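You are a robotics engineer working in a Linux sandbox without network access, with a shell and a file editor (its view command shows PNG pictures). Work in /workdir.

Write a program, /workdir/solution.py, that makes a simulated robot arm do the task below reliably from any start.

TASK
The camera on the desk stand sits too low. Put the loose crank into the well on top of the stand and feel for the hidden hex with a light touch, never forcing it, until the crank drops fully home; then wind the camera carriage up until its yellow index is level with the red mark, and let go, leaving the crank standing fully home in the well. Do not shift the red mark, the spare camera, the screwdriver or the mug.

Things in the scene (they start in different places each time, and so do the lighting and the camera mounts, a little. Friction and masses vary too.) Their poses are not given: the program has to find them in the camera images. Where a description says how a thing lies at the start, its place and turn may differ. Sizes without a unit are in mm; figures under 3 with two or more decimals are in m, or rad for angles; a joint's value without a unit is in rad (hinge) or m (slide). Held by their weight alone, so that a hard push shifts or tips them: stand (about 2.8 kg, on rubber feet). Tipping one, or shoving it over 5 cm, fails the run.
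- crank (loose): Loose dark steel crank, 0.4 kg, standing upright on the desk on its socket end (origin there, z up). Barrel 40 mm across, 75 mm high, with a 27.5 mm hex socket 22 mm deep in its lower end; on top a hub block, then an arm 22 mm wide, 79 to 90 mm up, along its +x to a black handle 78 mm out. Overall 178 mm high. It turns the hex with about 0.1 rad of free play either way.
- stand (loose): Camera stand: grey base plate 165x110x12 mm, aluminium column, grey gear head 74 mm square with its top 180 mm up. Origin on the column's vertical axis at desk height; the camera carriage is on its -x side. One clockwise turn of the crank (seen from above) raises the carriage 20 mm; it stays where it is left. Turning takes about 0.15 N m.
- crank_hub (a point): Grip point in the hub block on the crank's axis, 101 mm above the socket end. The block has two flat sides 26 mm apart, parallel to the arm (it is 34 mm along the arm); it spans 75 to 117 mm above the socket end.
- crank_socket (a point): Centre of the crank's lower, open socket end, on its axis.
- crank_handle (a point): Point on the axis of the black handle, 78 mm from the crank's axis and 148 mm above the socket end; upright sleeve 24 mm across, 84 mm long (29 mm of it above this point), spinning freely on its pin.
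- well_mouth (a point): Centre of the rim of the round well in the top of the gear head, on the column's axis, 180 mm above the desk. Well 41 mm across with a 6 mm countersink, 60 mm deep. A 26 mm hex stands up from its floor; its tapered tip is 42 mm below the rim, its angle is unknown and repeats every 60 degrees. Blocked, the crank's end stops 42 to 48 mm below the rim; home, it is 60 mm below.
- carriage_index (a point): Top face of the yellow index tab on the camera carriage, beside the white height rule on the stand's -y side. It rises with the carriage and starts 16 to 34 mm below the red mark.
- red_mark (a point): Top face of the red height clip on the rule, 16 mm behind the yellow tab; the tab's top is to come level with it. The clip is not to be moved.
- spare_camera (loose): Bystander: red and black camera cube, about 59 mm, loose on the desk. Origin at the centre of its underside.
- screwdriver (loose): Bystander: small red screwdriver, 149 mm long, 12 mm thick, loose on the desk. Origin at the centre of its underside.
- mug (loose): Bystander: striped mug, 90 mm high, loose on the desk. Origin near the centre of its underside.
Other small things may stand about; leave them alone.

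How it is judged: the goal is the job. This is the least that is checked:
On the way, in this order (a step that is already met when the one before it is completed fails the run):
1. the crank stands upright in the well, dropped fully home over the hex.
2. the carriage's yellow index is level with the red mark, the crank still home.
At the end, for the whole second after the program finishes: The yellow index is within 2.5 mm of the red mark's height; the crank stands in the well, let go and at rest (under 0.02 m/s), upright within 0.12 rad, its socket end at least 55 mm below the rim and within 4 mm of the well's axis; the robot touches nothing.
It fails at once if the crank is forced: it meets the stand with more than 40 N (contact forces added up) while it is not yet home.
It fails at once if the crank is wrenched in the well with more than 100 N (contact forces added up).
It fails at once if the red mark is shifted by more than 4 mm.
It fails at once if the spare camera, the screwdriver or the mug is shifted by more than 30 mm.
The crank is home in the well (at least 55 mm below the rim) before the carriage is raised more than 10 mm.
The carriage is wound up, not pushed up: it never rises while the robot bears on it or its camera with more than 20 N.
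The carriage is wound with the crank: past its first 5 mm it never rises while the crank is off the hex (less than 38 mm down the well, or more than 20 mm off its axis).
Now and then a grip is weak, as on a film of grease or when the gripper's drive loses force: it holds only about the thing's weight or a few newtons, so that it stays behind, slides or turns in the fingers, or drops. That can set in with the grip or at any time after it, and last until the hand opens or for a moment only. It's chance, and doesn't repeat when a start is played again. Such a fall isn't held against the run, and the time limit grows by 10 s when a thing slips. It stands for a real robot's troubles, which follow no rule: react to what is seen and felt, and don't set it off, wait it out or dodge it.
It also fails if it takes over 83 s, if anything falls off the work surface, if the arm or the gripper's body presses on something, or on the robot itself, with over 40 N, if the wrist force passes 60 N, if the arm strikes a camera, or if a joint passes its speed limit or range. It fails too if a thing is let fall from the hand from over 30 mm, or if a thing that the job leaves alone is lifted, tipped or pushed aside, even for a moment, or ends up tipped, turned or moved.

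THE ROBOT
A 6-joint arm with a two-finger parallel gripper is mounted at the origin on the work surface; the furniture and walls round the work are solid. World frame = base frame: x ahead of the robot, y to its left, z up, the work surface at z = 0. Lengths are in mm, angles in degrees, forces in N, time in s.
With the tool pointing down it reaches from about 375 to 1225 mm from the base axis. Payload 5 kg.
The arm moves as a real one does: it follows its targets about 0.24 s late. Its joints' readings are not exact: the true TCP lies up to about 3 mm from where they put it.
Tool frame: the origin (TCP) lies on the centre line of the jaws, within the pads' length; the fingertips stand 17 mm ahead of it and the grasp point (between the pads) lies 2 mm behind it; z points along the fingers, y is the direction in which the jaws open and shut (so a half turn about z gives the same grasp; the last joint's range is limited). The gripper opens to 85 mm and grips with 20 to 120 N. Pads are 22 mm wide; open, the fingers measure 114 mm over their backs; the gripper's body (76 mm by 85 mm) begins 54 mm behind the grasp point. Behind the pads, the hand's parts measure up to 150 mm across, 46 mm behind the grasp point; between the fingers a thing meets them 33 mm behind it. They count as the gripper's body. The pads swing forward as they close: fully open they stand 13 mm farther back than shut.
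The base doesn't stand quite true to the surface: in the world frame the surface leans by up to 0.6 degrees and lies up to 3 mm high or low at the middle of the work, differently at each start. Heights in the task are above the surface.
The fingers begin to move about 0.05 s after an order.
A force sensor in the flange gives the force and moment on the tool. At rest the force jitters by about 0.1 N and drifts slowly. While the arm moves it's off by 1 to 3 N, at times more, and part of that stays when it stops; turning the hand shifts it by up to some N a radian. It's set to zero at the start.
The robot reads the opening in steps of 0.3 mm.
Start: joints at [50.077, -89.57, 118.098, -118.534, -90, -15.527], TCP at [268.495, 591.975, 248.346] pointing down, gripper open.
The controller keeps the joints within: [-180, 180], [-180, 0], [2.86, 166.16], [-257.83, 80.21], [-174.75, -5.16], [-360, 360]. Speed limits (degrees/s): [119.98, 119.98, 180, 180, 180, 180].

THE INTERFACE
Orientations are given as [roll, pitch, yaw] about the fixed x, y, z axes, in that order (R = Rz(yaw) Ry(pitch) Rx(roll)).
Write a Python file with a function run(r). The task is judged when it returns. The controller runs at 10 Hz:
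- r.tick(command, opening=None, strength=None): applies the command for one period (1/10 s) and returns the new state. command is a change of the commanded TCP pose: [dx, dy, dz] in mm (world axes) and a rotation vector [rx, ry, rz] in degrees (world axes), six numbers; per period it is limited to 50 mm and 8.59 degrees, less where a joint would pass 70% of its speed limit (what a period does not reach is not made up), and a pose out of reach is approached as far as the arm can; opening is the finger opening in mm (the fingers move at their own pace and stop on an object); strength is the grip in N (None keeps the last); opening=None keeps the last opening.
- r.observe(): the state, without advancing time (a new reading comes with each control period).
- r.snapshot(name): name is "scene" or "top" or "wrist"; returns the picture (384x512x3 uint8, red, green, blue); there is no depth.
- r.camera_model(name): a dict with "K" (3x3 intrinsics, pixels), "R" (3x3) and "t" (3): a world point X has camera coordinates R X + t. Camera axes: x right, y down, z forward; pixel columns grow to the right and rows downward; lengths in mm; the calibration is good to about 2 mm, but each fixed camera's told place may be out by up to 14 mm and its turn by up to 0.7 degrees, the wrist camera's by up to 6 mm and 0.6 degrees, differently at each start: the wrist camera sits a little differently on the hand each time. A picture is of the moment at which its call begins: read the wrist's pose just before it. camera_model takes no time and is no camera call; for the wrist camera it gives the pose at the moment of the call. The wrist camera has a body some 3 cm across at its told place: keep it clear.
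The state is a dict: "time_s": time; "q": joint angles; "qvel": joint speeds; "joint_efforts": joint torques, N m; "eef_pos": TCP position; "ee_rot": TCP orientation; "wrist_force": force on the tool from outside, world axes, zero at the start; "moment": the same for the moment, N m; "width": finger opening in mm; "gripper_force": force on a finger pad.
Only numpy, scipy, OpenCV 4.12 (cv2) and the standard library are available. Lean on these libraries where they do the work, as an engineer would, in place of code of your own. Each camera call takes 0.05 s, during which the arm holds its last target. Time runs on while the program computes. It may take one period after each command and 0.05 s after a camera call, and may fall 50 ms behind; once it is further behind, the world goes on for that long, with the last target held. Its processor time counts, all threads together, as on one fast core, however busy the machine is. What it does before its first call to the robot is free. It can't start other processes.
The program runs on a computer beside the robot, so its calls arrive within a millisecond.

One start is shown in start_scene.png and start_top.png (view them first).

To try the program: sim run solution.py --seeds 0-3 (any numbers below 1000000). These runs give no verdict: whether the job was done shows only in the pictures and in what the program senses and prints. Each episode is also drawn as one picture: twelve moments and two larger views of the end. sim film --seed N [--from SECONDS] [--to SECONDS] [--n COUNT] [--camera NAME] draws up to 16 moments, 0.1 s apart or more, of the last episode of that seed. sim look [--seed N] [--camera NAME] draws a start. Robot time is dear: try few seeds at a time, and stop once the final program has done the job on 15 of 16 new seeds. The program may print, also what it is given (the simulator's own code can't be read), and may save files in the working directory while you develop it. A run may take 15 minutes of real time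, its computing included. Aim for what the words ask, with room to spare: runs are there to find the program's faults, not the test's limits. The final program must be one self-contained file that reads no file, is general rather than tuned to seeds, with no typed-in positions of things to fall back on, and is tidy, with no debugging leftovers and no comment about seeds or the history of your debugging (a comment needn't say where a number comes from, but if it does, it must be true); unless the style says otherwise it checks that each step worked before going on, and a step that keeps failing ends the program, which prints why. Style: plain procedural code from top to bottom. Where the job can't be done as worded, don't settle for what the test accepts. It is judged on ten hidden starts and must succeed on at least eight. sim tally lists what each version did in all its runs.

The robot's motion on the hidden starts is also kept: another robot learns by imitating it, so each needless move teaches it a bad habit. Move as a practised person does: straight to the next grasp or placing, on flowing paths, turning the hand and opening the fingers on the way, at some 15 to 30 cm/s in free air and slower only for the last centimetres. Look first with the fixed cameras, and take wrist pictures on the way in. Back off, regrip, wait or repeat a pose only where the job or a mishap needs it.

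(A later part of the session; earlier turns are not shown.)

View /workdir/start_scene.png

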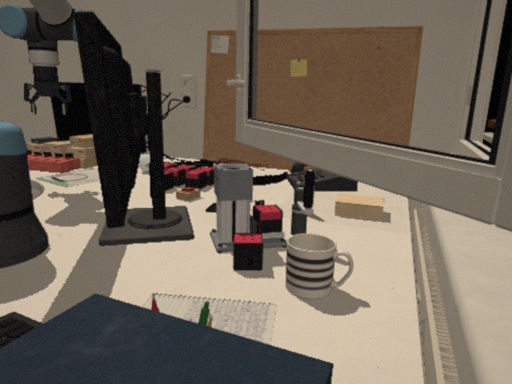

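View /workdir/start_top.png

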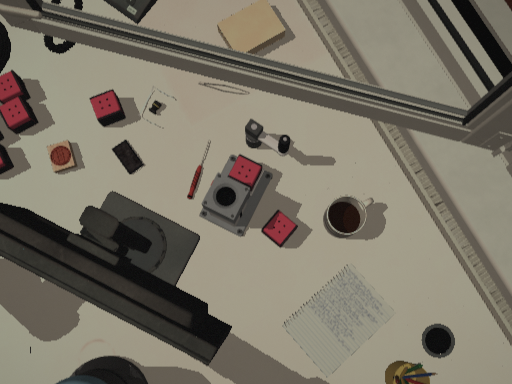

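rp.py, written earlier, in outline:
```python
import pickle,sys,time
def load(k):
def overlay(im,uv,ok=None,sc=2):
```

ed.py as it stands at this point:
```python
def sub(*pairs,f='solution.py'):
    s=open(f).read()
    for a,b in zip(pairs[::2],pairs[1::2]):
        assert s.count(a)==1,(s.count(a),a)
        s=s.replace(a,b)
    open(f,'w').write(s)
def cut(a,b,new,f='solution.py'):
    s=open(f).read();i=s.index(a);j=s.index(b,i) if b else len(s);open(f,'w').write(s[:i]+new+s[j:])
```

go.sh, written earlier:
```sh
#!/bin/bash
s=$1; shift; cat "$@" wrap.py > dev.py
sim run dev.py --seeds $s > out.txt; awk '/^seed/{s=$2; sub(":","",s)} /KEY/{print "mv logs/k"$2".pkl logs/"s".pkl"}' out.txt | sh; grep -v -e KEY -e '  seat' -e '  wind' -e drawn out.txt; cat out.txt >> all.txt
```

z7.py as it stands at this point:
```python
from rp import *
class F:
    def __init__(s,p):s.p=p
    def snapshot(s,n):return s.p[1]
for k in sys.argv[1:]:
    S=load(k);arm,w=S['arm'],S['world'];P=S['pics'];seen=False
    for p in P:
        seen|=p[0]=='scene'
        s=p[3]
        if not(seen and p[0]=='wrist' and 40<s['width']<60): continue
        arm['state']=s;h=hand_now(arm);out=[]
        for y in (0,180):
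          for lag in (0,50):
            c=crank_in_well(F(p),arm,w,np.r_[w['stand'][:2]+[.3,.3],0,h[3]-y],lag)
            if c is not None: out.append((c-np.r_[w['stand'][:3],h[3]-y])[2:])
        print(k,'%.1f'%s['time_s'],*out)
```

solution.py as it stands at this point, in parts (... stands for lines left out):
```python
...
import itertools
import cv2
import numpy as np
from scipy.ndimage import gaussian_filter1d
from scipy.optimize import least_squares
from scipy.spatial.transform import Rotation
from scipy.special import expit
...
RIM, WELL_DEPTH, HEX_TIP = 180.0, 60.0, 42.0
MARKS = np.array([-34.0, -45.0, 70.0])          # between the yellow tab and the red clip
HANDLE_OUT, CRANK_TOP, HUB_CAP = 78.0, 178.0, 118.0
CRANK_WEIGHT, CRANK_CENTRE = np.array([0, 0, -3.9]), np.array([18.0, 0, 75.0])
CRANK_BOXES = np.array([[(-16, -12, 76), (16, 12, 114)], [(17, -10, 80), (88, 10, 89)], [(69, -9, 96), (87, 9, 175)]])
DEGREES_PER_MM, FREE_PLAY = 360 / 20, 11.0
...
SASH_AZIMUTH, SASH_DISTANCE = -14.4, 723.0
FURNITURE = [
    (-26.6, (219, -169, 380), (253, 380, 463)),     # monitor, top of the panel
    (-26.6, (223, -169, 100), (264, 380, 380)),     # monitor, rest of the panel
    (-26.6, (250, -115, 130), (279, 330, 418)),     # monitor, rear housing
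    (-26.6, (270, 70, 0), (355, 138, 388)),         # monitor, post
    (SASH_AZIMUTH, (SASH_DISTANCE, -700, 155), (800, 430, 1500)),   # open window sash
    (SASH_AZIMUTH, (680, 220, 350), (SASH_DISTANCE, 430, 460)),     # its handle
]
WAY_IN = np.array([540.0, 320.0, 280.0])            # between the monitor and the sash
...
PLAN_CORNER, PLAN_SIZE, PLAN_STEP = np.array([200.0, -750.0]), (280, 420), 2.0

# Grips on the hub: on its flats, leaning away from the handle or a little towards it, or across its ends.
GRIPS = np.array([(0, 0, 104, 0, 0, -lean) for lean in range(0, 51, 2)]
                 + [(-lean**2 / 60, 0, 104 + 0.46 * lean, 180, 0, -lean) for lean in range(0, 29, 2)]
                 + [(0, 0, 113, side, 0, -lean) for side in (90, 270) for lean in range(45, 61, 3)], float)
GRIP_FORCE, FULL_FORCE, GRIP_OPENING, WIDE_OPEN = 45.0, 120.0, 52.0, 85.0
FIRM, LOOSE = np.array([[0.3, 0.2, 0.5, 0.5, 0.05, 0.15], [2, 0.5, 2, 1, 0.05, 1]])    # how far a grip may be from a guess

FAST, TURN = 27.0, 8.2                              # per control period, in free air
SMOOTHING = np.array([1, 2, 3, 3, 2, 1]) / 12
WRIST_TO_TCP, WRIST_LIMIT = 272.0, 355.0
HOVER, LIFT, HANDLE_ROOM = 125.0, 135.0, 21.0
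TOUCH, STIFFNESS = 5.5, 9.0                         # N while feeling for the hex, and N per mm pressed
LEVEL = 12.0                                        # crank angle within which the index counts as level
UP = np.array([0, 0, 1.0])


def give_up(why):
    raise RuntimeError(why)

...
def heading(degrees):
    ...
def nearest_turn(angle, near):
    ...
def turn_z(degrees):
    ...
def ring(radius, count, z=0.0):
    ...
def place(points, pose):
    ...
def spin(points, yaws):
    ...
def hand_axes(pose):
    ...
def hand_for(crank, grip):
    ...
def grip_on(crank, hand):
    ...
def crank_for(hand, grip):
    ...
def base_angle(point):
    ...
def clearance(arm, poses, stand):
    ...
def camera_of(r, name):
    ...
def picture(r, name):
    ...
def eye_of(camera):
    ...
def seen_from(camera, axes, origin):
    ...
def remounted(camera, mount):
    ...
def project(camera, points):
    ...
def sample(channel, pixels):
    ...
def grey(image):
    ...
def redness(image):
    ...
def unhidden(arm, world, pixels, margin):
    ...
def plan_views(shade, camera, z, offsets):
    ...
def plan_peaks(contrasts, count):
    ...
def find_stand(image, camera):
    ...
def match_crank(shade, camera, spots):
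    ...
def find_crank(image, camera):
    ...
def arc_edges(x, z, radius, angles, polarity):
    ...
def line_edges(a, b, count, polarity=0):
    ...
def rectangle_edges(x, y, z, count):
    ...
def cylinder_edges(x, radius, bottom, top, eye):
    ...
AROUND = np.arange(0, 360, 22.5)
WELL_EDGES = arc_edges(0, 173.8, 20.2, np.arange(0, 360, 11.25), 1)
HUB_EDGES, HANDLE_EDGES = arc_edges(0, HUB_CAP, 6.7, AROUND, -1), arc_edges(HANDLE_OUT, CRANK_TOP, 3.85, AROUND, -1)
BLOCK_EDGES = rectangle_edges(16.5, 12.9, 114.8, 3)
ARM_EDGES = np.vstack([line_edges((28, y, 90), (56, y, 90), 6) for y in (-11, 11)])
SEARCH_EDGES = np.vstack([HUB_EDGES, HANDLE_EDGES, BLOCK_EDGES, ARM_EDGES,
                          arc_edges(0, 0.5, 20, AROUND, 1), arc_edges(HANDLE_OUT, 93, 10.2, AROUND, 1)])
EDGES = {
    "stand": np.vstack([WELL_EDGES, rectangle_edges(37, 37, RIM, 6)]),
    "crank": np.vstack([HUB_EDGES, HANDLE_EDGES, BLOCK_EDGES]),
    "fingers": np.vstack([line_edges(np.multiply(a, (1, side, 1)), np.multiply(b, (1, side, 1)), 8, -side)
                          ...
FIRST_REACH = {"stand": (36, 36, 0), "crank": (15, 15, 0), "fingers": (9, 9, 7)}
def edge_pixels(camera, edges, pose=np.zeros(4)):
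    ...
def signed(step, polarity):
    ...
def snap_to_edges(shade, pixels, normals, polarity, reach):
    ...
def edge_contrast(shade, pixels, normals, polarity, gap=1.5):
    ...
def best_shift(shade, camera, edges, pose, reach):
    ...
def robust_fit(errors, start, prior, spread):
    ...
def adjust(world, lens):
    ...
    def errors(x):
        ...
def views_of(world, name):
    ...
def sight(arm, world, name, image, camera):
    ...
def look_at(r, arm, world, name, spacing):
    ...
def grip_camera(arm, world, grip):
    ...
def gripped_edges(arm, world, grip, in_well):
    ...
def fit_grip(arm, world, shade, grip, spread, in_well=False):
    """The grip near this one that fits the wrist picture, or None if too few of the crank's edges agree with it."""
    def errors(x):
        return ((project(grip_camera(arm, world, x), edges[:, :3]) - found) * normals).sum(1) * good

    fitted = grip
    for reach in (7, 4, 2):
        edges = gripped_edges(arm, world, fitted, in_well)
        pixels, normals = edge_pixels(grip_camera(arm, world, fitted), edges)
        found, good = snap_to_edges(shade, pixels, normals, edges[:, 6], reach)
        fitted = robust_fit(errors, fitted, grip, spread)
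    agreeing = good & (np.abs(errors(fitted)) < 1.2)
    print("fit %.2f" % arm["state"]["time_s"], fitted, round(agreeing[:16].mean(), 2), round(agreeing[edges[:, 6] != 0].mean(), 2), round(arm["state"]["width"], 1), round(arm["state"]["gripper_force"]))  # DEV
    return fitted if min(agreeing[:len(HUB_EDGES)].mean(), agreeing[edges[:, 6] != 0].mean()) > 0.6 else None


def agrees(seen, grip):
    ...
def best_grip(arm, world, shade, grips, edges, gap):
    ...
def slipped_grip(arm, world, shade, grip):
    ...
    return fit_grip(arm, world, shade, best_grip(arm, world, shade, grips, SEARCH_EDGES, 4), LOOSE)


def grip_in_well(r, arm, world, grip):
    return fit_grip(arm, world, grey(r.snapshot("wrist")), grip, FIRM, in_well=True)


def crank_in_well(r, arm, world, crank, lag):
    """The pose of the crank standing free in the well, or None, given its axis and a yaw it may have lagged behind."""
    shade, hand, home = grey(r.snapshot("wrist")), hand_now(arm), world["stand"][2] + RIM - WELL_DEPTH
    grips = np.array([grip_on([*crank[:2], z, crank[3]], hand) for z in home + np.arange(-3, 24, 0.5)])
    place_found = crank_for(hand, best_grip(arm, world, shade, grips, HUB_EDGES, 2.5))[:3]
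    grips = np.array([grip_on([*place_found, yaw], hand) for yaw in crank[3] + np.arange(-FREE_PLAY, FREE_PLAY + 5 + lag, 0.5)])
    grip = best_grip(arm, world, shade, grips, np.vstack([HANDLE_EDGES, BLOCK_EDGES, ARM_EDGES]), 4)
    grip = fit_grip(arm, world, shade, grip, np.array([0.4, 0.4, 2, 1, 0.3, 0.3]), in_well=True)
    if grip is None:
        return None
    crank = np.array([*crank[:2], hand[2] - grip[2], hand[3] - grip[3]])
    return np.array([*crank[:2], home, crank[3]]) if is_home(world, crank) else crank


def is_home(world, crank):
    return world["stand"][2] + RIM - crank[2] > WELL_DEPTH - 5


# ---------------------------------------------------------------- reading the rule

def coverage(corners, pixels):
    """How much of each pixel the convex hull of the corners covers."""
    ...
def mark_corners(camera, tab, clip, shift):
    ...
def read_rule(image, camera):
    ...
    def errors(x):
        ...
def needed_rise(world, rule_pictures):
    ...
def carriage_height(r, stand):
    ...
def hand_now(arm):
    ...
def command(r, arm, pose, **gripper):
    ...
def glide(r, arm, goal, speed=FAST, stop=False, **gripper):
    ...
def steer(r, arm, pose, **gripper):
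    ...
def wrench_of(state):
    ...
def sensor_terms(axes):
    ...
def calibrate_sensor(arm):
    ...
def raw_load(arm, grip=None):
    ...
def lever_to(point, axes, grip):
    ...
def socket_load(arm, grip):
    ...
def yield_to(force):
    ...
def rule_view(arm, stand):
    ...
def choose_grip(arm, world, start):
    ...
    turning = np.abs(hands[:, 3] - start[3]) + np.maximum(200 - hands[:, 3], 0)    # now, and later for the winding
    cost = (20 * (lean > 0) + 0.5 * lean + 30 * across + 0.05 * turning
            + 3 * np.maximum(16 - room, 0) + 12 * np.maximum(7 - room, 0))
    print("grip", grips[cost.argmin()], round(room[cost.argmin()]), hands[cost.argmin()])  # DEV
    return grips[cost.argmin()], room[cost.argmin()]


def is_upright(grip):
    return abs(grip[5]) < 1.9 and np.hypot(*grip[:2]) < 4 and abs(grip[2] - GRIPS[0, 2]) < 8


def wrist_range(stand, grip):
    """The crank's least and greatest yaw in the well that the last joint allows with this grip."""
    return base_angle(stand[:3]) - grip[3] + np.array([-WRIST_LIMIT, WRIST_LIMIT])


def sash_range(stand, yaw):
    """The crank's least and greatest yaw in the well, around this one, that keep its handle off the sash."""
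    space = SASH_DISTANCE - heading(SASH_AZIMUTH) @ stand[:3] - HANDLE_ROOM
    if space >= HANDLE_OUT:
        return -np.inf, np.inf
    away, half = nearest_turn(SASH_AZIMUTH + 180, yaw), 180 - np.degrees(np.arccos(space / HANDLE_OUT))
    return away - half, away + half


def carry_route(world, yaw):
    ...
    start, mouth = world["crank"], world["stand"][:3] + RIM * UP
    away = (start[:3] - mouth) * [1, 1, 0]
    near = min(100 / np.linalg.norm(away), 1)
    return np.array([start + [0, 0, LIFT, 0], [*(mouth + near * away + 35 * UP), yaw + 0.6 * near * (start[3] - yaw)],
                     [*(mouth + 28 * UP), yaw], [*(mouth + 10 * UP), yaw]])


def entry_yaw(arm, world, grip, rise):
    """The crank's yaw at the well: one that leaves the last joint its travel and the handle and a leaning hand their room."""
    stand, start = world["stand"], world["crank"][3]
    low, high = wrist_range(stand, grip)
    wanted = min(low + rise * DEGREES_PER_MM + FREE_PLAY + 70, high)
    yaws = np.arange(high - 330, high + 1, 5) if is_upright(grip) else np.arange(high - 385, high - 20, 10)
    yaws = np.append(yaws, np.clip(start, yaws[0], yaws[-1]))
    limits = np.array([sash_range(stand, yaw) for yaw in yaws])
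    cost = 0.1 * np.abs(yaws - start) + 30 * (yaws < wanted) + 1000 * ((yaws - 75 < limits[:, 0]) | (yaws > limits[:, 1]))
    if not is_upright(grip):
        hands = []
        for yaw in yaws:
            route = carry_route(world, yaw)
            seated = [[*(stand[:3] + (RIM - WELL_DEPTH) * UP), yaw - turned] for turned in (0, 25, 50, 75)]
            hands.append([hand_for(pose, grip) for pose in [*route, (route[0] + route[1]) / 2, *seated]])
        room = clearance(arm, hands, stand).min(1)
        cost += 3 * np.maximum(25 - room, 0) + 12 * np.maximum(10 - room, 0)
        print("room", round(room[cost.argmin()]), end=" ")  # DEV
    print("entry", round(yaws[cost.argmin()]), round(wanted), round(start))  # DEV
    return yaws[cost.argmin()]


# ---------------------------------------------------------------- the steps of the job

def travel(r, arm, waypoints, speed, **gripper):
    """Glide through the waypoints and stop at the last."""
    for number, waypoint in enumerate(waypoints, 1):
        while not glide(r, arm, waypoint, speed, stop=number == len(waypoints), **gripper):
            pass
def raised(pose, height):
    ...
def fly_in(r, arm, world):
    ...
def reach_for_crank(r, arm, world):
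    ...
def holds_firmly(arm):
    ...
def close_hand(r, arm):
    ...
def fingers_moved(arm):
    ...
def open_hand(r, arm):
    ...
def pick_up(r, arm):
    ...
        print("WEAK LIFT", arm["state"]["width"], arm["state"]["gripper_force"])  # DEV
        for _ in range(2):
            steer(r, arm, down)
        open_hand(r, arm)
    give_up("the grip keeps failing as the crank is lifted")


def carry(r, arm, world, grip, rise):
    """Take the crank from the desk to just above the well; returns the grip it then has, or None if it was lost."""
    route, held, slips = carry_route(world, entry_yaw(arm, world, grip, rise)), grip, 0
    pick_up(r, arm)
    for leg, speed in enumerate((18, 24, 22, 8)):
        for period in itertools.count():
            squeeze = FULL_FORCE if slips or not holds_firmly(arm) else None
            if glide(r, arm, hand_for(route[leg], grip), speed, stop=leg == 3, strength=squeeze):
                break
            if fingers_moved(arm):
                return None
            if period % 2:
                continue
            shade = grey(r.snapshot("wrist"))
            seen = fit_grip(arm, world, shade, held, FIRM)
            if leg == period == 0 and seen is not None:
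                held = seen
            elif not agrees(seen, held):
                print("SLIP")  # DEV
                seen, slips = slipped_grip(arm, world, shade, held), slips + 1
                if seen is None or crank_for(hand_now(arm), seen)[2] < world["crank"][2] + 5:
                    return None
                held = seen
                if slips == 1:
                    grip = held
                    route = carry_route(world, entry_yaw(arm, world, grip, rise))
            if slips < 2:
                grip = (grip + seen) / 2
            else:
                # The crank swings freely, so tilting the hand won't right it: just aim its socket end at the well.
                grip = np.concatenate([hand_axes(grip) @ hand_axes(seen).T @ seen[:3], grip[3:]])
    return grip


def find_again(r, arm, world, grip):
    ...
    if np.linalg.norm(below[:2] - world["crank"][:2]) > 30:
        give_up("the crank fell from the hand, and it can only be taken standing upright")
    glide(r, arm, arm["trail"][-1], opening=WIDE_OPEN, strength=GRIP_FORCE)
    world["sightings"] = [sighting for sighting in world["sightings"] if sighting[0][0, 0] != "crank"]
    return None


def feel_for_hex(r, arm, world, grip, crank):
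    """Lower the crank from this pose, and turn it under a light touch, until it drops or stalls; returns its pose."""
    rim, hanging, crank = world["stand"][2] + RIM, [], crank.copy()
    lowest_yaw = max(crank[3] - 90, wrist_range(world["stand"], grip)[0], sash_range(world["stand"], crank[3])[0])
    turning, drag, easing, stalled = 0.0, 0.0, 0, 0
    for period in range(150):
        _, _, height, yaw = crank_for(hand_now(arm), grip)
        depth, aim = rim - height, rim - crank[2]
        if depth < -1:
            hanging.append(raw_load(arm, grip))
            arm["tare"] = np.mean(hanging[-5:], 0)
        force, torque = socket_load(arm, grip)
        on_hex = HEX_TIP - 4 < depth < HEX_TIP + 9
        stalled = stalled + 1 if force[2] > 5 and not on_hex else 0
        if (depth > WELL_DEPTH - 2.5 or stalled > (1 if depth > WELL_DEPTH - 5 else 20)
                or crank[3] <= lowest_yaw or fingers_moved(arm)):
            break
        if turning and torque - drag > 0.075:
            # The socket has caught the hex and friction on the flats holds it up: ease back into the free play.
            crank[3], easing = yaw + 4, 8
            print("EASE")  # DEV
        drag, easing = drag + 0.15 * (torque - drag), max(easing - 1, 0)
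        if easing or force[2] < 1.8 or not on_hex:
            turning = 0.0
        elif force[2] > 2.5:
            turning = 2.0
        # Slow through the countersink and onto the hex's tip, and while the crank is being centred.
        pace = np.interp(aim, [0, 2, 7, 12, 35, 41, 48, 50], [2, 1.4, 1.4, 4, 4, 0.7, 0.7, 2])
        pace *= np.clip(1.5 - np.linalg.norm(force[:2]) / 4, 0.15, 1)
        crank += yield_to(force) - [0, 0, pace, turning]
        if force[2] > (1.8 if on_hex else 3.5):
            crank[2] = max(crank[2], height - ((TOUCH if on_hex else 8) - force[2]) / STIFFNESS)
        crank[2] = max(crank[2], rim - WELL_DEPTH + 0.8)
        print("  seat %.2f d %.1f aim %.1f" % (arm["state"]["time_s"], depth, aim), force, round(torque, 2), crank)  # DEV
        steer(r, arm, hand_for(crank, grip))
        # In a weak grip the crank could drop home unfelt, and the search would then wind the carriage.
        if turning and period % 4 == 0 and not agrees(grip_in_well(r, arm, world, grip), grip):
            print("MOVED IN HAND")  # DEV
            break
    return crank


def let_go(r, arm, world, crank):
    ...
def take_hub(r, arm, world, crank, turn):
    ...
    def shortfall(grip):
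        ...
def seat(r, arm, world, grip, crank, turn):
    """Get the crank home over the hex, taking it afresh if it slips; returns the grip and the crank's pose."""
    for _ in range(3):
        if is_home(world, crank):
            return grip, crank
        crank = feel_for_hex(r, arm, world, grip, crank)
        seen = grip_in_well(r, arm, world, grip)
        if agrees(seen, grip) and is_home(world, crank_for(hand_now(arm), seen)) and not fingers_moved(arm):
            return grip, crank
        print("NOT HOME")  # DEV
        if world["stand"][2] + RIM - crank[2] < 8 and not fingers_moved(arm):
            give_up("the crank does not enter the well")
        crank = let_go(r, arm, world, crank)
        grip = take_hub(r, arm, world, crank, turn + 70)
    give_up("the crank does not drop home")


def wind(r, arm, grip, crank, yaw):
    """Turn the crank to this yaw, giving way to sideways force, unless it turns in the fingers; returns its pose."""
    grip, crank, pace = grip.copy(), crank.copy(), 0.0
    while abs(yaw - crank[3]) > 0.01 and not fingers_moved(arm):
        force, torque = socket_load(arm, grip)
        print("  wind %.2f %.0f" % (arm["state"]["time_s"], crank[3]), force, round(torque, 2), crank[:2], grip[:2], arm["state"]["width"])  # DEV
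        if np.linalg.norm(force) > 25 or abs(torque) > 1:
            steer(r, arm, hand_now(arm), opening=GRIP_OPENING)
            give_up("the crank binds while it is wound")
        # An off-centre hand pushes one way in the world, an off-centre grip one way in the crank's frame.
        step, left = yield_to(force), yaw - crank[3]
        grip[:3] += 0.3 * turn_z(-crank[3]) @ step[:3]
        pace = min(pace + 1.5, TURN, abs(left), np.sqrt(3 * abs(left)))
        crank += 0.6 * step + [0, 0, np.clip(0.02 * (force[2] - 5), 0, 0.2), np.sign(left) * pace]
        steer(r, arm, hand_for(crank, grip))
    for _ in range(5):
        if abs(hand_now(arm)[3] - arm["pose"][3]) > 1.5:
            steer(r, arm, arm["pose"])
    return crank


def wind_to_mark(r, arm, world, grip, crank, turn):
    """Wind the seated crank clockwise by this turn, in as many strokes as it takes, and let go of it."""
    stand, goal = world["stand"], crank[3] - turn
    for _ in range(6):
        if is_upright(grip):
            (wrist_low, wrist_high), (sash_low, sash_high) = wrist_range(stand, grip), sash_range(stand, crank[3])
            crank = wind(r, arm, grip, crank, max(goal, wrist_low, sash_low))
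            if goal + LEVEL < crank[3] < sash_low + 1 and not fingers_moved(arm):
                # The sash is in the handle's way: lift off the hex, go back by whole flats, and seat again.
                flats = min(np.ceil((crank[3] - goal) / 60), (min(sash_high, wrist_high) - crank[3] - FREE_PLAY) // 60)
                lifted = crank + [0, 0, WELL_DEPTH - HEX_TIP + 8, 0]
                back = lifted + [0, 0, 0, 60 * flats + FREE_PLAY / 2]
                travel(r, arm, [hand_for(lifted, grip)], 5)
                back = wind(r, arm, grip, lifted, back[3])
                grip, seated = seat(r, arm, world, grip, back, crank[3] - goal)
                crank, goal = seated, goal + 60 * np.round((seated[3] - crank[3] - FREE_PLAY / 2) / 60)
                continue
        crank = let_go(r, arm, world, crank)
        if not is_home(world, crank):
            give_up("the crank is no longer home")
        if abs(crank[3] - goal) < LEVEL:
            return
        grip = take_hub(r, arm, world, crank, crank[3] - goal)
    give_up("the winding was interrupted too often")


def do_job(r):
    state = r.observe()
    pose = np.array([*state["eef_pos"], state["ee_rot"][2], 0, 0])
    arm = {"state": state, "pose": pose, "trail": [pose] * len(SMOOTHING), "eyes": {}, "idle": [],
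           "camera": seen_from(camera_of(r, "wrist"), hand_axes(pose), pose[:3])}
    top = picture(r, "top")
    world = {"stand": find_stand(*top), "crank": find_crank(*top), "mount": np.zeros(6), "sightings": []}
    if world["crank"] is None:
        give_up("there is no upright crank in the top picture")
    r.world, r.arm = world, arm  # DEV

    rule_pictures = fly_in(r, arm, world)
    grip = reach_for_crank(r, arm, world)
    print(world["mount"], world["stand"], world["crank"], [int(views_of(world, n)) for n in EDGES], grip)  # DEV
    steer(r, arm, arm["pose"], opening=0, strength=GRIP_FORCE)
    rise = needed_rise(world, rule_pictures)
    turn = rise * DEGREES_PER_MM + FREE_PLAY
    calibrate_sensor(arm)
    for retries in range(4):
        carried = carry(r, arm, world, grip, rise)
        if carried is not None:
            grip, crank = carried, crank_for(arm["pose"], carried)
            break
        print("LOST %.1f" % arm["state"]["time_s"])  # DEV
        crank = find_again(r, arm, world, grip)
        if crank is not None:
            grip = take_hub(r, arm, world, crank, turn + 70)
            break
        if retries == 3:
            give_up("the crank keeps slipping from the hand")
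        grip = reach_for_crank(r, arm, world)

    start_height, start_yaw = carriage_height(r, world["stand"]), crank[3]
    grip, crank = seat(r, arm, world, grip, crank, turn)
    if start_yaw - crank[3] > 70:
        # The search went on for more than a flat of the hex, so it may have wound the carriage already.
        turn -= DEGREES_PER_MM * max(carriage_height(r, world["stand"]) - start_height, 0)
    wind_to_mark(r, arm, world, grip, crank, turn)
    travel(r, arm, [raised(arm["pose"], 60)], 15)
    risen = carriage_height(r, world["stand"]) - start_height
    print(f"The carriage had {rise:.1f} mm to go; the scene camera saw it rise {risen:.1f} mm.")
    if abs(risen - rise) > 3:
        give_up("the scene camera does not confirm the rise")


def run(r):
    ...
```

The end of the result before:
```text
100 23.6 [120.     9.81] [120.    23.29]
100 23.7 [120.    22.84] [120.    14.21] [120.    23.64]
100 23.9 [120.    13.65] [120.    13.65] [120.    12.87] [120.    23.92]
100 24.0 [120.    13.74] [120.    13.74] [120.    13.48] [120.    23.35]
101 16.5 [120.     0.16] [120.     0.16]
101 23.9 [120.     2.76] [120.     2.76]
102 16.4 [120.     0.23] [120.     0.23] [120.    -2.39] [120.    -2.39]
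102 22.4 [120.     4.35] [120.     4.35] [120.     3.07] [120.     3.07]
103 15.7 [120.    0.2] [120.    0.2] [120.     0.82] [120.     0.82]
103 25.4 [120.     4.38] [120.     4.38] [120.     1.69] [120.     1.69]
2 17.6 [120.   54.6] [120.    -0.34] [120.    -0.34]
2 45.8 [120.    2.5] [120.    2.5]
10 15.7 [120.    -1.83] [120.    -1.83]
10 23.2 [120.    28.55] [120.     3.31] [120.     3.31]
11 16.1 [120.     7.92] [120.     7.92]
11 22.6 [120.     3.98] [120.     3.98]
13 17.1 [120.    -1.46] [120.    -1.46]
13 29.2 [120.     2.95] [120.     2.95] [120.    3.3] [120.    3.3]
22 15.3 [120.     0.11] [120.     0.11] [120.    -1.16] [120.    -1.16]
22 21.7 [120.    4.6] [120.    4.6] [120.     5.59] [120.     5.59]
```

```bash
cd /workdir && cat > z8.py <<'E'
from rp import *
class F:
    def __init__(s,p):s.p=p
    def snapshot(s,n):return s.p[1]
S=load(100);arm,w=S['arm'],S['world'];ims=[]
for p in S['pics'][-4:]:
    arm['state']=p[3];h=hand_now(arm)
    c=crank_in_well(F(p),arm,w,np.r_[w['stand'][:2]+[.3,.3],0,h[3]],50)
    if c is None: c=np.r_[w['stand'][:2],120,h[3]+23]
    g=grip_on(c,h);print(g)
    ims.append(overlay(p[1],project(grip_camera(arm,w,g),gripped_edges(arm,w,g,True)[:,:3]),sc=3)[100:900,550:1000])
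cv2.imwrite('pics/m.png',np.hstack(ims)[:,:,::-1])
E
python z8.py
```

View /workdir/pics/m.png

```text
fit 23.55 [ -0.81   1.28 121.34 -22.73  -0.02  -0.2 ] 0.94 0.59 51.9 0
[ -0.59  -0.47 117.59 -23.    -0.09  -0.44]
fit 23.70 [ -0.71   1.38 120.45 -22.84   0.24   0.02] 1.0 0.66 52.1 0
[ -0.87  -0.16 117.31 -22.84  -0.09  -0.44]
fit 23.85 [ -1.58   1.23 117.73 -13.65  -0.25  -1.17] 1.0 1.0 52.1 0
[ -0.84  -0.29 117.31 -13.65  -0.09  -0.44]
fit 24.00 [ -1.48   1.27 117.87 -13.74  -0.33  -1.33] 1.0 1.0 52.1 0
[ -0.84  -0.29 117.31 -13.74  -0.09  -0.44]
```

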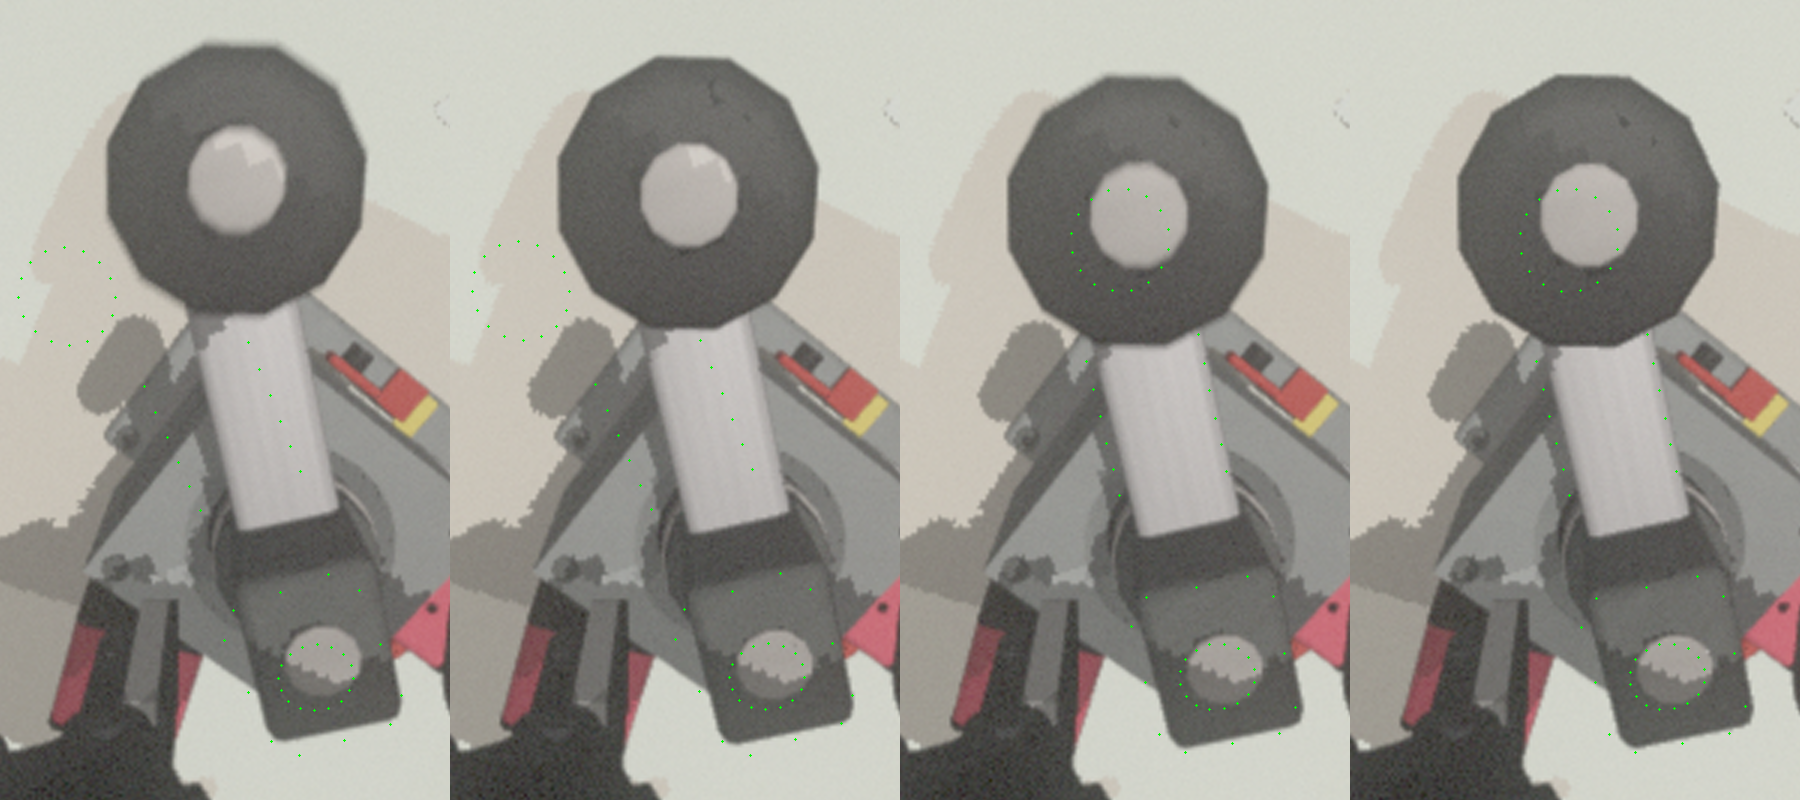

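```bash
cd /workdir && cat > e4.py <<'E'
from ed import *
cut("def crank_in_well","def is_home",'''def crank_in_well(r, arm, world, crank, lag):
    """The pose of the crank standing free in the well, or None, given its axis and a yaw it may have lagged behind."""
    shade, hand, home = grey(r.snapshot("wrist")), hand_now(arm), world["stand"][2] + RIM - WELL_DEPTH
    grips = np.array([grip_on([*crank[:2], z, crank[3]], hand) for z in home + np.arange(-3, 24, 0.5)])
    foot = crank_for(hand, best_grip(arm, world, shade, grips, HUB_EDGES, 2.5))[:3]
    # The handle's weight makes the crank lean a little, which puts the handle farther out.
    grips = np.array([grip_on([*foot, yaw], hand) for yaw in crank[3] + np.arange(-FREE_PLAY, FREE_PLAY + 5 + lag, 0.5)])
    grips = np.concatenate([grips - [out, 0, 0, 0, 0, 0] for out in (-1, 0, 1, 2, 3)])
    grip = best_grip(arm, world, shade, grips, np.vstack([HANDLE_EDGES, BLOCK_EDGES, ARM_EDGES]), 4)
    grip = fit_grip(arm, world, shade, grip, IN_WELL, in_well=True)
    if grip is None:
        return None
    crank = np.array([*crank[:2], hand[2] - grip[2], hand[3] - grip[3]])
    return np.array([*crank[:2], home, crank[3]]) if is_home(world, crank) else crank


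''')
sub('''FIRM, LOOSE = np.array([[0.3, 0.2, 0.5, 0.5, 0.05, 0.15], [2, 0.5, 2, 1, 0.05, 1]])    # how far a grip may be from a guess
''','''
# How far a grip may be from its guess: held firmly, after a slip, and with the crank free in the well.
FIRM, LOOSE, IN_WELL = np.array([[0.3, 0.2, 0.5, 0.5, 0.05, 0.15], [2, 0.5, 2, 1, 0.05, 1], [0.7, 0.7, 2, 1, 0.5, 0.5]])
''',
'''agreeing[edges[:, 6] != 0].mean()) > 0.6 else None''','''agreeing[edges[:, 6] != 0].mean()) > (0.7 if in_well else 0.6) else None''')
sub('for y in (0,180):','for y in (Y[k],):','for k in sys.argv[1:]:','Y={"100":0,"101":180,"102":0,"103":0,"2":180,"10":180,"11":180,"13":180,"22":0}\nfor k in sys.argv[1:]:',f='z7.py')
E
python e4.py; python z7.py 100 101 102 103 2 10 11 13 22; python - <<'E'
import re,numpy as np
L=open('/workdir/out.txt').read().split('\n');v=[]
for a,b in zip(L,L[1:]):
    if 'seat' in a and 'fit' in b: v.append([float(x) for x in b.split(']')[1].split()[:2]])
print(np.sort(np.min(v,1))[:10],len(v))
E
```

```text
fit 23.55 [ -3.56   1.23 117.23 -13.59  -0.4   -1.82] 0.88 0.94 51.9 0
fit 23.55 [ -3.56   1.23 117.23 -13.59  -0.4   -1.82] 0.88 0.94 51.9 0
100 23.6 [120.    13.59] [120.    13.59]
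fit 23.70 [ -2.49   1.47 117.78 -13.69  -0.28  -1.78] 1.0 1.0 52.1 0
fit 23.70 [ -2.49   1.47 117.78 -13.69  -0.28  -1.78] 1.0 1.0 52.1 0
100 23.7 [120.    13.69] [120.    13.69]
fit 23.85 [ -1.59   1.28 117.73 -13.64  -0.18  -1.17] 1.0 1.0 52.1 0
fit 23.85 [ -1.59   1.28 117.73 -13.64  -0.18  -1.17] 1.0 1.0 52.1 0
100 23.9 [120.    13.64] [120.    13.64]
fit 24.00 [ -1.43   1.3  117.95 -13.62  -0.13  -1.34] 1.0 1.0 52.1 0
fit 24.00 [ -1.43   1.3  117.95 -13.62  -0.13  -1.34] 1.0 1.0 52.1 0
100 24.0 [120.    13.62] [120.    13.62]
fit 16.50 [ -8.75   0.1  115.12 179.82   0.21 -22.07] 1.0 1.0 45.7 0
fit 16.50 [ -8.75   0.1  115.12 179.82   0.21 -22.07] 1.0 1.0 45.7 0
101 16.5 [120.     0.18] [120.     0.18]
fit 23.85 [ -0.22   1.77 102.88 177.19  -0.12  -0.19] 1.0 1.0 46.2 0
fit 23.85 [ -0.22   1.77 102.88 177.19  -0.12  -0.19] 1.0 1.0 46.2 0
101 23.9 [120.     2.81] [120.     2.81]
fit 16.40 [ -0.22  -0.09 103.4   -0.29   0.13  -2.99] 1.0 0.88 51.9 0
fit 16.40 [ -0.22  -0.09 103.4   -0.29   0.13  -2.99] 1.0 0.88 51.9 0
102 16.4 [120.     0.29] [120.     0.29]
fit 22.45 [ -0.38  -0.17 102.93  -4.43  -0.42   0.42] 0.81 0.92 51.9 0
fit 22.45 [ -0.38  -0.17 102.93  -4.43  -0.42   0.42] 0.81 0.92 51.9 0
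102 22.4 [120.     4.43] [120.     4.43]
fit 15.70 [  0.32   0.91 103.78  -0.22  -0.54 -18.24] 1.0 0.95 51.9 0
fit 15.70 [  0.32   0.91 103.78  -0.22  -0.54 -18.24] 1.0 0.95 51.9 0
103 15.7 [120.     0.22] [120.     0.22]
fit 25.35 [  0.25  -0.64 103.43  -4.39  -0.37   0.37] 1.0 1.0 51.9 0
fit 25.35 [  0.25  -0.64 103.43  -4.39  -0.37   0.37] 1.0 1.0 51.9 0
103 25.4 [120.     4.39] [120.     4.39]
fit 17.60 [ -1.32  -1.01 109.07 180.27  -0.29  -8.74] 1.0 1.0 51.9 0
fit 17.60 [ -1.32  -1.01 109.07 180.27  -0.29  -8.74] 1.0 1.0 51.9 0
2 17.6 [120.    -0.27] [120.    -0.27]
fit 45.75 [  0.79  -0.18 104.33 177.44  -0.06  -1.03] 0.88 0.88 51.9 0
fit 45.75 [  0.79  -0.18 104.33 177.44  -0.06  -1.03] 0.88 0.88 51.9 0
2 45.8 [120.     2.56] [120.     2.56]
fit 15.65 [ -7.94  -0.46 115.34 181.71   0.32 -22.38] 1.0 1.0 45.7 0
fit 15.65 [ -7.94  -0.46 115.34 181.71   0.32 -22.38] 1.0 1.0 45.7 0
10 15.7 [120.    -1.71] [120.    -1.71]
fit 23.20 [  1.01  -0.71 102.2  176.62  -0.27  -0.4 ] 1.0 1.0 45.9 0
fit 23.20 [  1.01  -0.71 102.2  176.62  -0.27  -0.4 ] 1.0 1.0 45.9 0
10 23.2 [120.     3.38] [120.     3.38]
fit 16.05 [-10.83   0.01 115.51 182.94  -0.06 -26.41] 1.0 1.0 45.4 0
fit 16.05 [-10.83   0.01 115.51 182.94  -0.06 -26.41] 1.0 1.0 45.4 0
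11 16.1 [120.    -2.94] [120.    -2.94]
fit 22.60 [  1.49   0.25 102.8  175.99  -0.05  -0.43] 1.0 1.0 46.2 0
fit 22.60 [  1.49   0.25 102.8  175.99  -0.05  -0.43] 1.0 1.0 46.2 0
11 22.6 [120.     4.01] [120.     4.01]
fit 17.10 [-11.64  -0.44 114.66 182.87  -0.07 -28.09] 1.0 1.0 45.4 0
fit 17.10 [-11.64  -0.44 114.66 182.87  -0.07 -28.09] 1.0 1.0 45.4 0
13 17.1 [120.    -2.87] [120.    -2.87]
fit 29.25 [  1.23  -0.01 101.3  176.33   0.22  -0.46] 1.0 1.0 46.2 0
fit 29.25 [  1.23  -0.01 101.3  176.33   0.22  -0.46] 1.0 1.0 46.2 0
13 29.2 [120.     3.67] [120.     3.67]
fit 15.35 [ -0.04   0.39 104.15  -0.15  -0.34  -5.94] 1.0 0.95 46.2 0
fit 15.35 [ -0.04   0.39 104.15  -0.15  -0.34  -5.94] 1.0 0.95 46.2 0
22 15.3 [120.     0.15] [120.     0.15]
fit 21.70 [  0.19   0.3  104.19  -4.61  -0.69   0.24] 1.0 1.0 45.9 0
fit 21.70 [  0.19   0.3  104.19  -4.61  -0.69   0.24] 1.0 1.0 45.9 0
22 21.7 [120.     4.61] [120.     4.61]
[0.84 0.84 0.84 0.84 0.84 0.84 0.84 0.84 0.87 0.88] 28
```

```bash
cd /workdir && cat > e5.py <<'E'
from ed import *
cut("def is_upright","def sash_range",'''def seated_hands(stand, grip, yaws):
    return [hand_for(np.append(stand[:3] + (RIM - WELL_DEPTH) * UP, yaw), grip) for yaw in yaws]


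def can_wind(arm, stand, grip):
    """Whether this grip is central and upright enough, and leaves the arm the room, to turn the crank right round."""
    if abs(grip[5]) > 11 or np.hypot(*grip[:2]) > 5 or abs(grip[2] - GRIPS[0, 2]) > 9:
        return False
    return abs(grip[5]) < 1.5 or clearance(arm, seated_hands(stand, grip, range(0, 360, 20)), stand).min() > 18


def wrist_range(stand, grip):
    """The crank's least and greatest yaw in the well that the last joint allows with this grip."""
    return base_angle(stand[:3]) - grip[3] + np.array([-1, 1]) * (WRIST_LIMIT - 0.7 * abs(grip[5]))


''')
cut("def entry_yaw","# ---------------------------------------------------------------- the steps",'''def entry_yaw(arm, world, grip, turn):
    """The crank's yaw at the well: one that leaves the last joint its travel, and the handle and the arm their room."""
    stand, start = world["stand"], world["crank"][3]
    low, high = wrist_range(stand, grip)
    yaws = np.arange(high - 330, high + 1, 10) if can_wind(arm, stand, grip) else np.arange(high - 370, high, 10)
    yaws = np.append(yaws, np.clip(start, yaws[0], yaws[-1]))
    least, most = np.array([sash_range(stand, yaw) for yaw in yaws]).T
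    cost = (0.1 * np.abs(yaws - start) + 30 * (yaws < min(low + turn + SEARCH, high - 10))
            + 1000 * ((yaws - SEARCH < least) | (yaws > most)))
    if abs(grip[5]) > 1.5:
        hands = []
        for yaw in yaws:
            route = carry_route(world, yaw)
            hands.append([hand_for(pose, grip) for pose in [*route, (route[0] + route[1]) / 2]]
                         + seated_hands(stand, grip, np.linspace(yaw, yaw - SEARCH, 4)))
        room = clearance(arm, hands, stand).min(1)
        cost += 3 * np.maximum(25 - room, 0) + 12 * np.maximum(10 - room, 0)
        print("room", round(room[cost.argmin()]), end=" ")  # DEV
    print("entry", round(yaws[cost.argmin()]), round(low + turn + SEARCH), round(start), can_wind(arm, stand, grip))  # DEV
    return yaws[cost.argmin()]


''')
s=open('solution.py').read()
s=s.replace('entry_yaw(arm, world, grip, rise)','entry_yaw(arm, world, grip, turn)').replace('carry(r, arm, world, grip, rise)','carry(r, arm, world, grip, turn)').replace('turn + 70','turn + SEARCH').replace('crank[3] > 70:','crank[3] > SEARCH:').replace('crank[3] - 90,','crank[3] - SEARCH - 20,')
s=s.replace('if is_upright(grip):','if can_wind(arm, stand, grip):')
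s=s.replace('''LEVEL = 12.0   ''','''SEARCH = 70.0                                       # crank angle within which the hex is found
LEVEL = 12.0   ''')
open('solution.py','w').write(s)
E
python e5.py; grep -n is_upright solution.py; ./go.sh 100,102,18,104 solution.py post.py
```

```text
seed 100: ran (33.4 s)
  peaks (forces smoothed over 0.04 s; joint_speed as a share of its limit): {'wrist_N': 6.01, 'joint_speed': 0.46}
  printed:
    grip [  0.   0. 104.   0.   0.   0.] 9 [ 461.2 -498.   104.    74.     0.     0. ]
    grip [  0.   0. 104.   0.   0.   0.] 15 [ 466.51 -478.84  104.     74.      0.      0.  ]
    [ 0.06 -6.24  0.24  0.57  0.03  0.29] [ 503.64 -254.44    0.26  122.11] [ 466.32 -478.8     3.03   73.43] [3, 3, 1] [  0.   0. 104.   0.   0.   0.]
    28.0 28.5 29.0 29.5 29.7 entry 210 202 73 True
    let go 23.6 [   1.1     0.55  120.   -316.56]
    The carriage had 28.9 mm to go; the scene camera saw it rise 29.2 mm.
    done 24.7
    LEVEL [86.93 86.62] -0.32
seed 102: ran (27.75 s)
  peaks (forces smoothed over 0.04 s; joint_speed as a share of its limit): {'wrist_N': 6.21, 'joint_speed': 0.59}
  printed:
    grip [  0.   0. 104.   0.   0.   0.] 13 [ 432.8 -406.   104.   176.     0.     0. ]
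    grip [  0.   0. 104.   0.   0.   0.] 13 [ 432.8 -406.   104.   176.     0.     0. ]
    grip [  0.   0. 104.   0.   0.  -4.] 21 [ 419.36 -412.04  104.    176.      0.     -4.  ]
    [ 0.82  2.69 -4.05 -0.05  0.1  -0.11] [ 448.59 -260.21   -1.79  130.31] [ 417.87 -412.05   -1.9   176.78] [3, 6, 1] [ -0.03   0.   103.98   0.     0.    -4.  ]
    17.6 17.5 17.4 17.5 17.2 room 49 entry 177 -7 177 True
    let go 20.1 [   0.34   -0.43  120.   -147.48]
    The carriage had 17.4 mm to go; the scene camera saw it rise 17.0 mm.
    done 21.25
    LEVEL [74.42 74.78] 0.36
seed 18: ran (33.2 s)
  peaks (forces smoothed over 0.04 s; joint_speed as a share of its limit): {'wrist_N': 12.71, 'joint_speed': 0.56}
  printed:
    grip [  0.   0. 104.   0.   0.  -8.] 23 [ 418. -370.  104.  150.    0.   -8.]
    grip [  0.   0. 104.   0.   0.  -8.] 23 [ 418. -370.  104.  150.    0.   -8.]
    grip [  0.   0. 104.   0.   0.  -8.] 24 [ 414.84 -377.43  104.    150.      0.     -8.  ]
    grip [  0.   0. 104.   0.   0.  -8.] 23 [ 412.57 -380.86  104.52  148.91    0.     -8.  ]
    [-2.85 -5.34  3.61 -0.11 -0.52  0.35] [ 497.54 -227.08    1.26  139.17] [ 414.2  -379.91    2.28  148.77] [3, 5, 1] [ -0.15   0.   104.07   0.     0.    -8.  ]
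    26.1 25.9 25.7 25.7 25.7 room 71 entry 156 153 149 True
    let go 23.1 [   0.02    0.33  120.   -339.59]
    The carriage had 25.8 mm to go; the scene camera saw it rise 25.9 mm.
    done 24.2
    LEVEL [82.38 82.27] -0.12
seed 104: ran (33.65 s)
  peaks (forces smoothed over 0.04 s; joint_speed as a share of its limit): {'wrist_N': 7.78, 'joint_speed': 0.56}
  printed:
    grip [  0.   0. 104.   0.   0.   0.] 14 [ 477.2 -478.   104.   156.     0.     0. ]
    grip [  0.   0. 104.   0.   0.   0.] 14 [ 477.2 -478.   104.   156.     0.     0. ]
    grip [  0.   0. 104.   0.   0.   0.] 11 [ 493.42 -480.05  104.    156.      0.      0.  ]
    grip [  0.   0. 104.   0.   0.   0.] 10 [ 491.53 -483.03  102.06  155.16    0.      0.  ]
    [ 1.32 -5.14  1.19  0.34  0.05 -0.  ] [ 508.3  -200.18   -0.07  124.63] [ 491.59 -482.7    -0.95  155.08] [3, 3, 1] [  0.   0. 104.   0.   0.   0.]
    21.0 21.0 21.0 21.1 21.2 entry 155 65 155 True
    let go 23.2 [  -0.29   -0.32  120.   -259.36]
    The carriage had 21.1 mm to go; the scene camera saw it rise 20.5 mm.
    done 24.4
    LEVEL [77.3  77.15] -0.15
    LEVEL [77.21 77.21] -0.0
4 run
```

```bash
cd /workdir && awk '/^seed 18:/,/^seed 104:/' out.txt | cut -c1-130 | grep -E "seat|wind" | awk 'NR%3==0'; ls -t pics | head -5
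```

```text
      seat 11.00 d -9.3 aim -6.0 [-0.06  0.01 -0.3 ] -0.02 [ 497.31 -226.96  185.27  156.32]
      seat 11.30 d -4.2 aim -0.0 [-0.    0.02  0.08] -0.01 [ 497.31 -226.96  179.27  156.32]
      seat 11.60 d 1.5 aim 4.8 [ 0.11 -0.13  1.09] -0.02 [ 497.31 -226.96  175.07  156.32]
      seat 11.90 d 6.1 aim 9.3 [-0.05  0.03 -0.5 ] -0.01 [ 497.31 -226.96  169.36  156.32]
      seat 12.20 d 12.1 aim 19.8 [-0.07  0.06 -0.68] 0.0 [ 497.31 -226.96  157.41  156.32]
      seat 12.50 d 23.0 aim 31.8 [-0.04  0.01 -0.46] 0.01 [ 497.31 -226.96  145.41  156.32]
      seat 12.80 d 34.7 aim 41.0 [-0.09  0.06 -0.98] 0.02 [ 497.31 -226.96  139.57  156.32]
      seat 13.10 d 41.3 aim 43.1 [-0.07  0.05  0.08] -0.0 [ 497.31 -226.96  137.47  156.32]
      seat 13.45 d 42.7 aim 42.3 [-2.15  2.38  7.7 ] 0.0 [ 497.14 -226.75  138.8   150.32]
      seat 13.75 d 42.6 aim 42.6 [-1.35  1.97  4.54] 0.04 [ 496.99 -226.56  138.56  144.32]
      seat 14.10 d 42.8 aim 42.9 [-0.66  1.77  4.55] 0.03 [ 496.92 -226.39  138.4   138.32]
      seat 14.45 d 43.0 aim 43.0 [-0.28  1.23  2.83] 0.04 [ 496.89 -226.27  138.01  132.32]
      seat 14.80 d 43.6 aim 44.1 [ 0.25  0.6  -0.48] 0.02 [ 496.9  -226.23  136.43  130.32]
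      seat 15.10 d 45.0 aim 46.2 [0.18 0.13 0.75] 0.02 [ 496.9  -226.23  134.33  130.32]
      seat 15.40 d 47.0 aim 48.3 [ 0.13  0.34 -0.8 ] 0.02 [ 496.9  -226.23  132.02  130.32]
      seat 15.70 d 49.5 aim 52.7 [0.22 0.2  0.45] 0.01 [ 496.9  -226.23  126.52  130.32]
      seat 16.00 d 54.5 aim 58.7 [0.28 0.34 0.49] 0.05 [ 496.9  -226.23  122.06  130.32]
      wind 16.35 129 [-2.72  2.8  15.18] 0.1 [ 496.9  -226.23] [-0.3   0.13] 25.284
      wind 16.65 115 [-0.46  2.54 13.46] 0.12 [ 496.79 -226.09] [-0.21  0.13] 25.284
      wind 16.95 91 [3.35 3.9  7.08] 0.29 [ 496.83 -225.84] [-0.1   0.08] 25.284
      wind 17.25 67 [6.66 2.06 0.31] 0.25 [ 497.13 -225.63] [ 0.03 -0.06] 25.284
      wind 17.55 42 [ 6.46 -0.27  1.65] 0.22 [ 497.59 -225.54] [ 0.19 -0.23] 25.284
      wind 17.85 18 [ 4.75 -1.34  1.36] 0.18 [ 497.99 -225.59] [ 0.34 -0.36] 25.284
      wind 18.15 -7 [ 2.99 -2.09  5.  ] 0.13 [ 498.26 -225.69] [ 0.46 -0.44] 25.284
      wind 18.45 -32 [ 2.08 -2.93  3.01] 0.08 [ 498.42 -225.83] [ 0.56 -0.49] 25.284
      wind 18.75 -56 [ 1.   -3.75  3.54] 0.07 [ 498.53 -226.04] [ 0.67 -0.53] 25.284
      wind 19.05 -81 [-0.43 -3.69  4.82] 0.01 [ 498.56 -226.27] [ 0.78 -0.57] 25.284
      wind 19.35 -105 [-1.62 -3.51  5.  ] -0.0 [ 498.51 -226.5 ] [ 0.9  -0.59] 25.284
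      wind 19.65 -130 [-2.19 -2.84  5.96] 0.07 [ 498.4  -226.71] [ 1.01 -0.61] 25.284
      wind 19.95 -155 [-1.94 -2.48  5.71] 0.11 [ 498.26 -226.88] [ 1.12 -0.59] 25.284
      wind 20.25 -179 [-2.03 -2.17  3.96] 0.13 [ 498.14 -227.03] [ 1.2  -0.54] 25.284
      wind 20.55 -204 [-2.01 -1.17  4.68] 0.19 [ 498.02 -227.14] [ 1.25 -0.47] 25.284
      wind 20.85 -228 [-2.03  0.09  4.66] 0.26 [ 497.91 -227.18] [ 1.29 -0.42] 25.284
      wind 21.15 -253 [-1.58  0.78  5.54] 0.27 [ 497.8  -227.16] [ 1.33 -0.39] 25.284
      wind 21.45 -278 [-1.32  1.37  5.23] 0.28 [ 497.73 -227.11] [ 1.36 -0.35] 25.284
      wind 21.75 -302 [-1.13  1.87  4.58] 0.26 [ 497.66 -227.03] [ 1.39 -0.31] 25.284
      wind 22.05 -327 [-0.84  2.23  5.18] 0.22 [ 497.6  -226.92] [ 1.41 -0.25] 25.284
      wind 22.35 -344 [-0.29  1.99  4.78] 0.18 [ 497.57 -226.79] [ 1.42 -0.19] 25.284
film_58_104.png
film_58_102.png
film_58_100.png
film_58_18.png
m.png
```

```bash
cd /workdir && cat > fault.py <<'E'

import sys as _s
def _names():
    f=_s._getframe();o={}
    while f: o[f.f_code.co_name]=f.f_locals;f=f.f_back
    return o
class Fault:
    def __init__(s,r): s.r=r;s.n=None;s.done=False;s.fake=None
    def __getattr__(s,a): return getattr(s.r,a)
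    def tick(s,c,opening=None,strength=None):
        N=_names();o=s.r.observe()
        trig={'stay':'pick_up' in N and 'glide' in N,'drop':'carry' in N and N['carry'].get('leg')==3 and N['carry'].get('period',0)>=5,
          'slide':'feel_for_hex' in N and N['feel_for_hex'].get('turning',0)>0,'yaw':'wind' in N and N['wind']['pace']>8 and abs(N['wind']['left'])<250,
          'swing':'carry' in N and N['carry'].get('leg')==1 and N['carry'].get('period',0)>=2}.get(MODE)
        if s.n is None and trig: s.n=0;s.fake=(o['width'],o['gripper_force']);print('FAULT',MODE,o['time_s'])
        act=s.n is not None and not s.done
        if act:
            s.n+=1;w,n={'stay':(27.5,99),'drop':(33,3),'slide':(26.6,999),'yaw':(42,7),'swing':(SW,4)}[MODE]
            if opening is not None and opening>40: s.done=True;act=False
            elif s.n>n: s.done=True;opening=0
            else: opening=w
        o=s.r.tick(c,opening=opening,strength=strength)
        if act and MODE=='swing': print('  F',o['width'],o['gripper_force'])
        if act and MODE in('stay','slide'): o=dict(o,width=s.fake[0],gripper_force=s.fake[1])
        return o
_job0=do_job
def do_job(r):
    f=Fault(r)
    try:_job0(f)
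    finally: r.arm,r.world=f.__dict__.get('arm'),f.__dict__.get('world')
if MODE=='jam': entry_yaw=lambda *a:205.0
E
python - <<'E'
from ed import *
sub('np.linalg.norm(force) > 25','np.linalg.norm(force) > 30','np.clip(0.02 * (force[2] - 5), 0, 0.2)','np.clip(0.025 * (force[2] - 5), 0, 0.4)')
E
for m in jam:100 stay:104 drop:102; do echo "MODE='${m%:*}';SW=25.9" > mode.py; ./go.sh ${m#*:} solution.py mode.py fault.py post.py | grep -v " grip "; cp out.txt out_${m%:*}.txt; done
```

```text
seed 100: ran (34.2 s)
  peaks (forces smoothed over 0.04 s; joint_speed as a share of its limit): {'wrist_N': 6.01, 'joint_speed': 0.46}
  printed:
    [ 0.06 -6.24  0.24  0.57  0.03  0.29] [ 503.64 -254.44    0.26  122.11] [ 466.32 -478.8     3.03   73.43] [3, 3, 1] [  0.   0. 104.   0.   0.   0.]
    28.0 28.5 29.0 29.5 29.7 fit 8.45 [ -1.56   0.24 106.74  -0.65  -0.03  -0.17] 1.0 0.69 25.3 45
    EASE
    let go 24.4 [   1.03    0.62  120.   -320.68]
    The carriage had 28.9 mm to go; the scene camera saw it rise 28.1 mm.
    done 25.5
    LEVEL [87.19 86.63] -0.56
1 run
seed 104: ran (36.5 s)
  peaks (forces smoothed over 0.04 s; joint_speed as a share of its limit): {'wrist_N': 5.56, 'joint_speed': 0.56}
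  printed:
    [ 1.32 -5.14  1.19  0.34  0.05 -0.  ] [ 508.3  -200.18   -0.07  124.63] [ 491.59 -482.7    -0.95  155.08] [3, 3, 1] [  0.   0. 104.   0.   0.   0.]
    21.0 21.0 21.0 21.1 21.2 entry 155 65 155 True
    FAULT stay 8.3
    SLIP
    LOST 8.8
    entry 155 65 155 True
    let go 26.1 [  -0.26   -0.48  120.   -257.17]
    The carriage had 21.1 mm to go; the scene camera saw it rise 20.3 mm.
    done 27.25
    LEVEL [76.46 76.47] 0.01
    LEVEL [76.61 76.84] 0.22
1 run
seed 102: ran (25.3 s)
  peaks (forces smoothed over 0.04 s; joint_speed as a share of its limit): {'wrist_N': 5.8, 'joint_speed': 0.59}
  printed:
    [ 0.82  2.69 -4.05 -0.05  0.1  -0.11] [ 448.59 -260.21   -1.79  130.31] [ 417.87 -412.05   -1.9   176.78] [3, 6, 1] [ -0.03   0.   103.98   0.     0.    -4.  ]
    17.6 17.5 17.4 17.5 17.2 room 49 entry 177 -7 177 True
    FAULT drop 10.55
    LOST 10.7
    let go 17.6 [  -0.03   -0.25  120.   -157.06]
    The carriage had 17.4 mm to go; the scene camera saw it rise 17.9 mm.
    done 18.7
    LEVEL [74.97 74.78] -0.18
1 run
```

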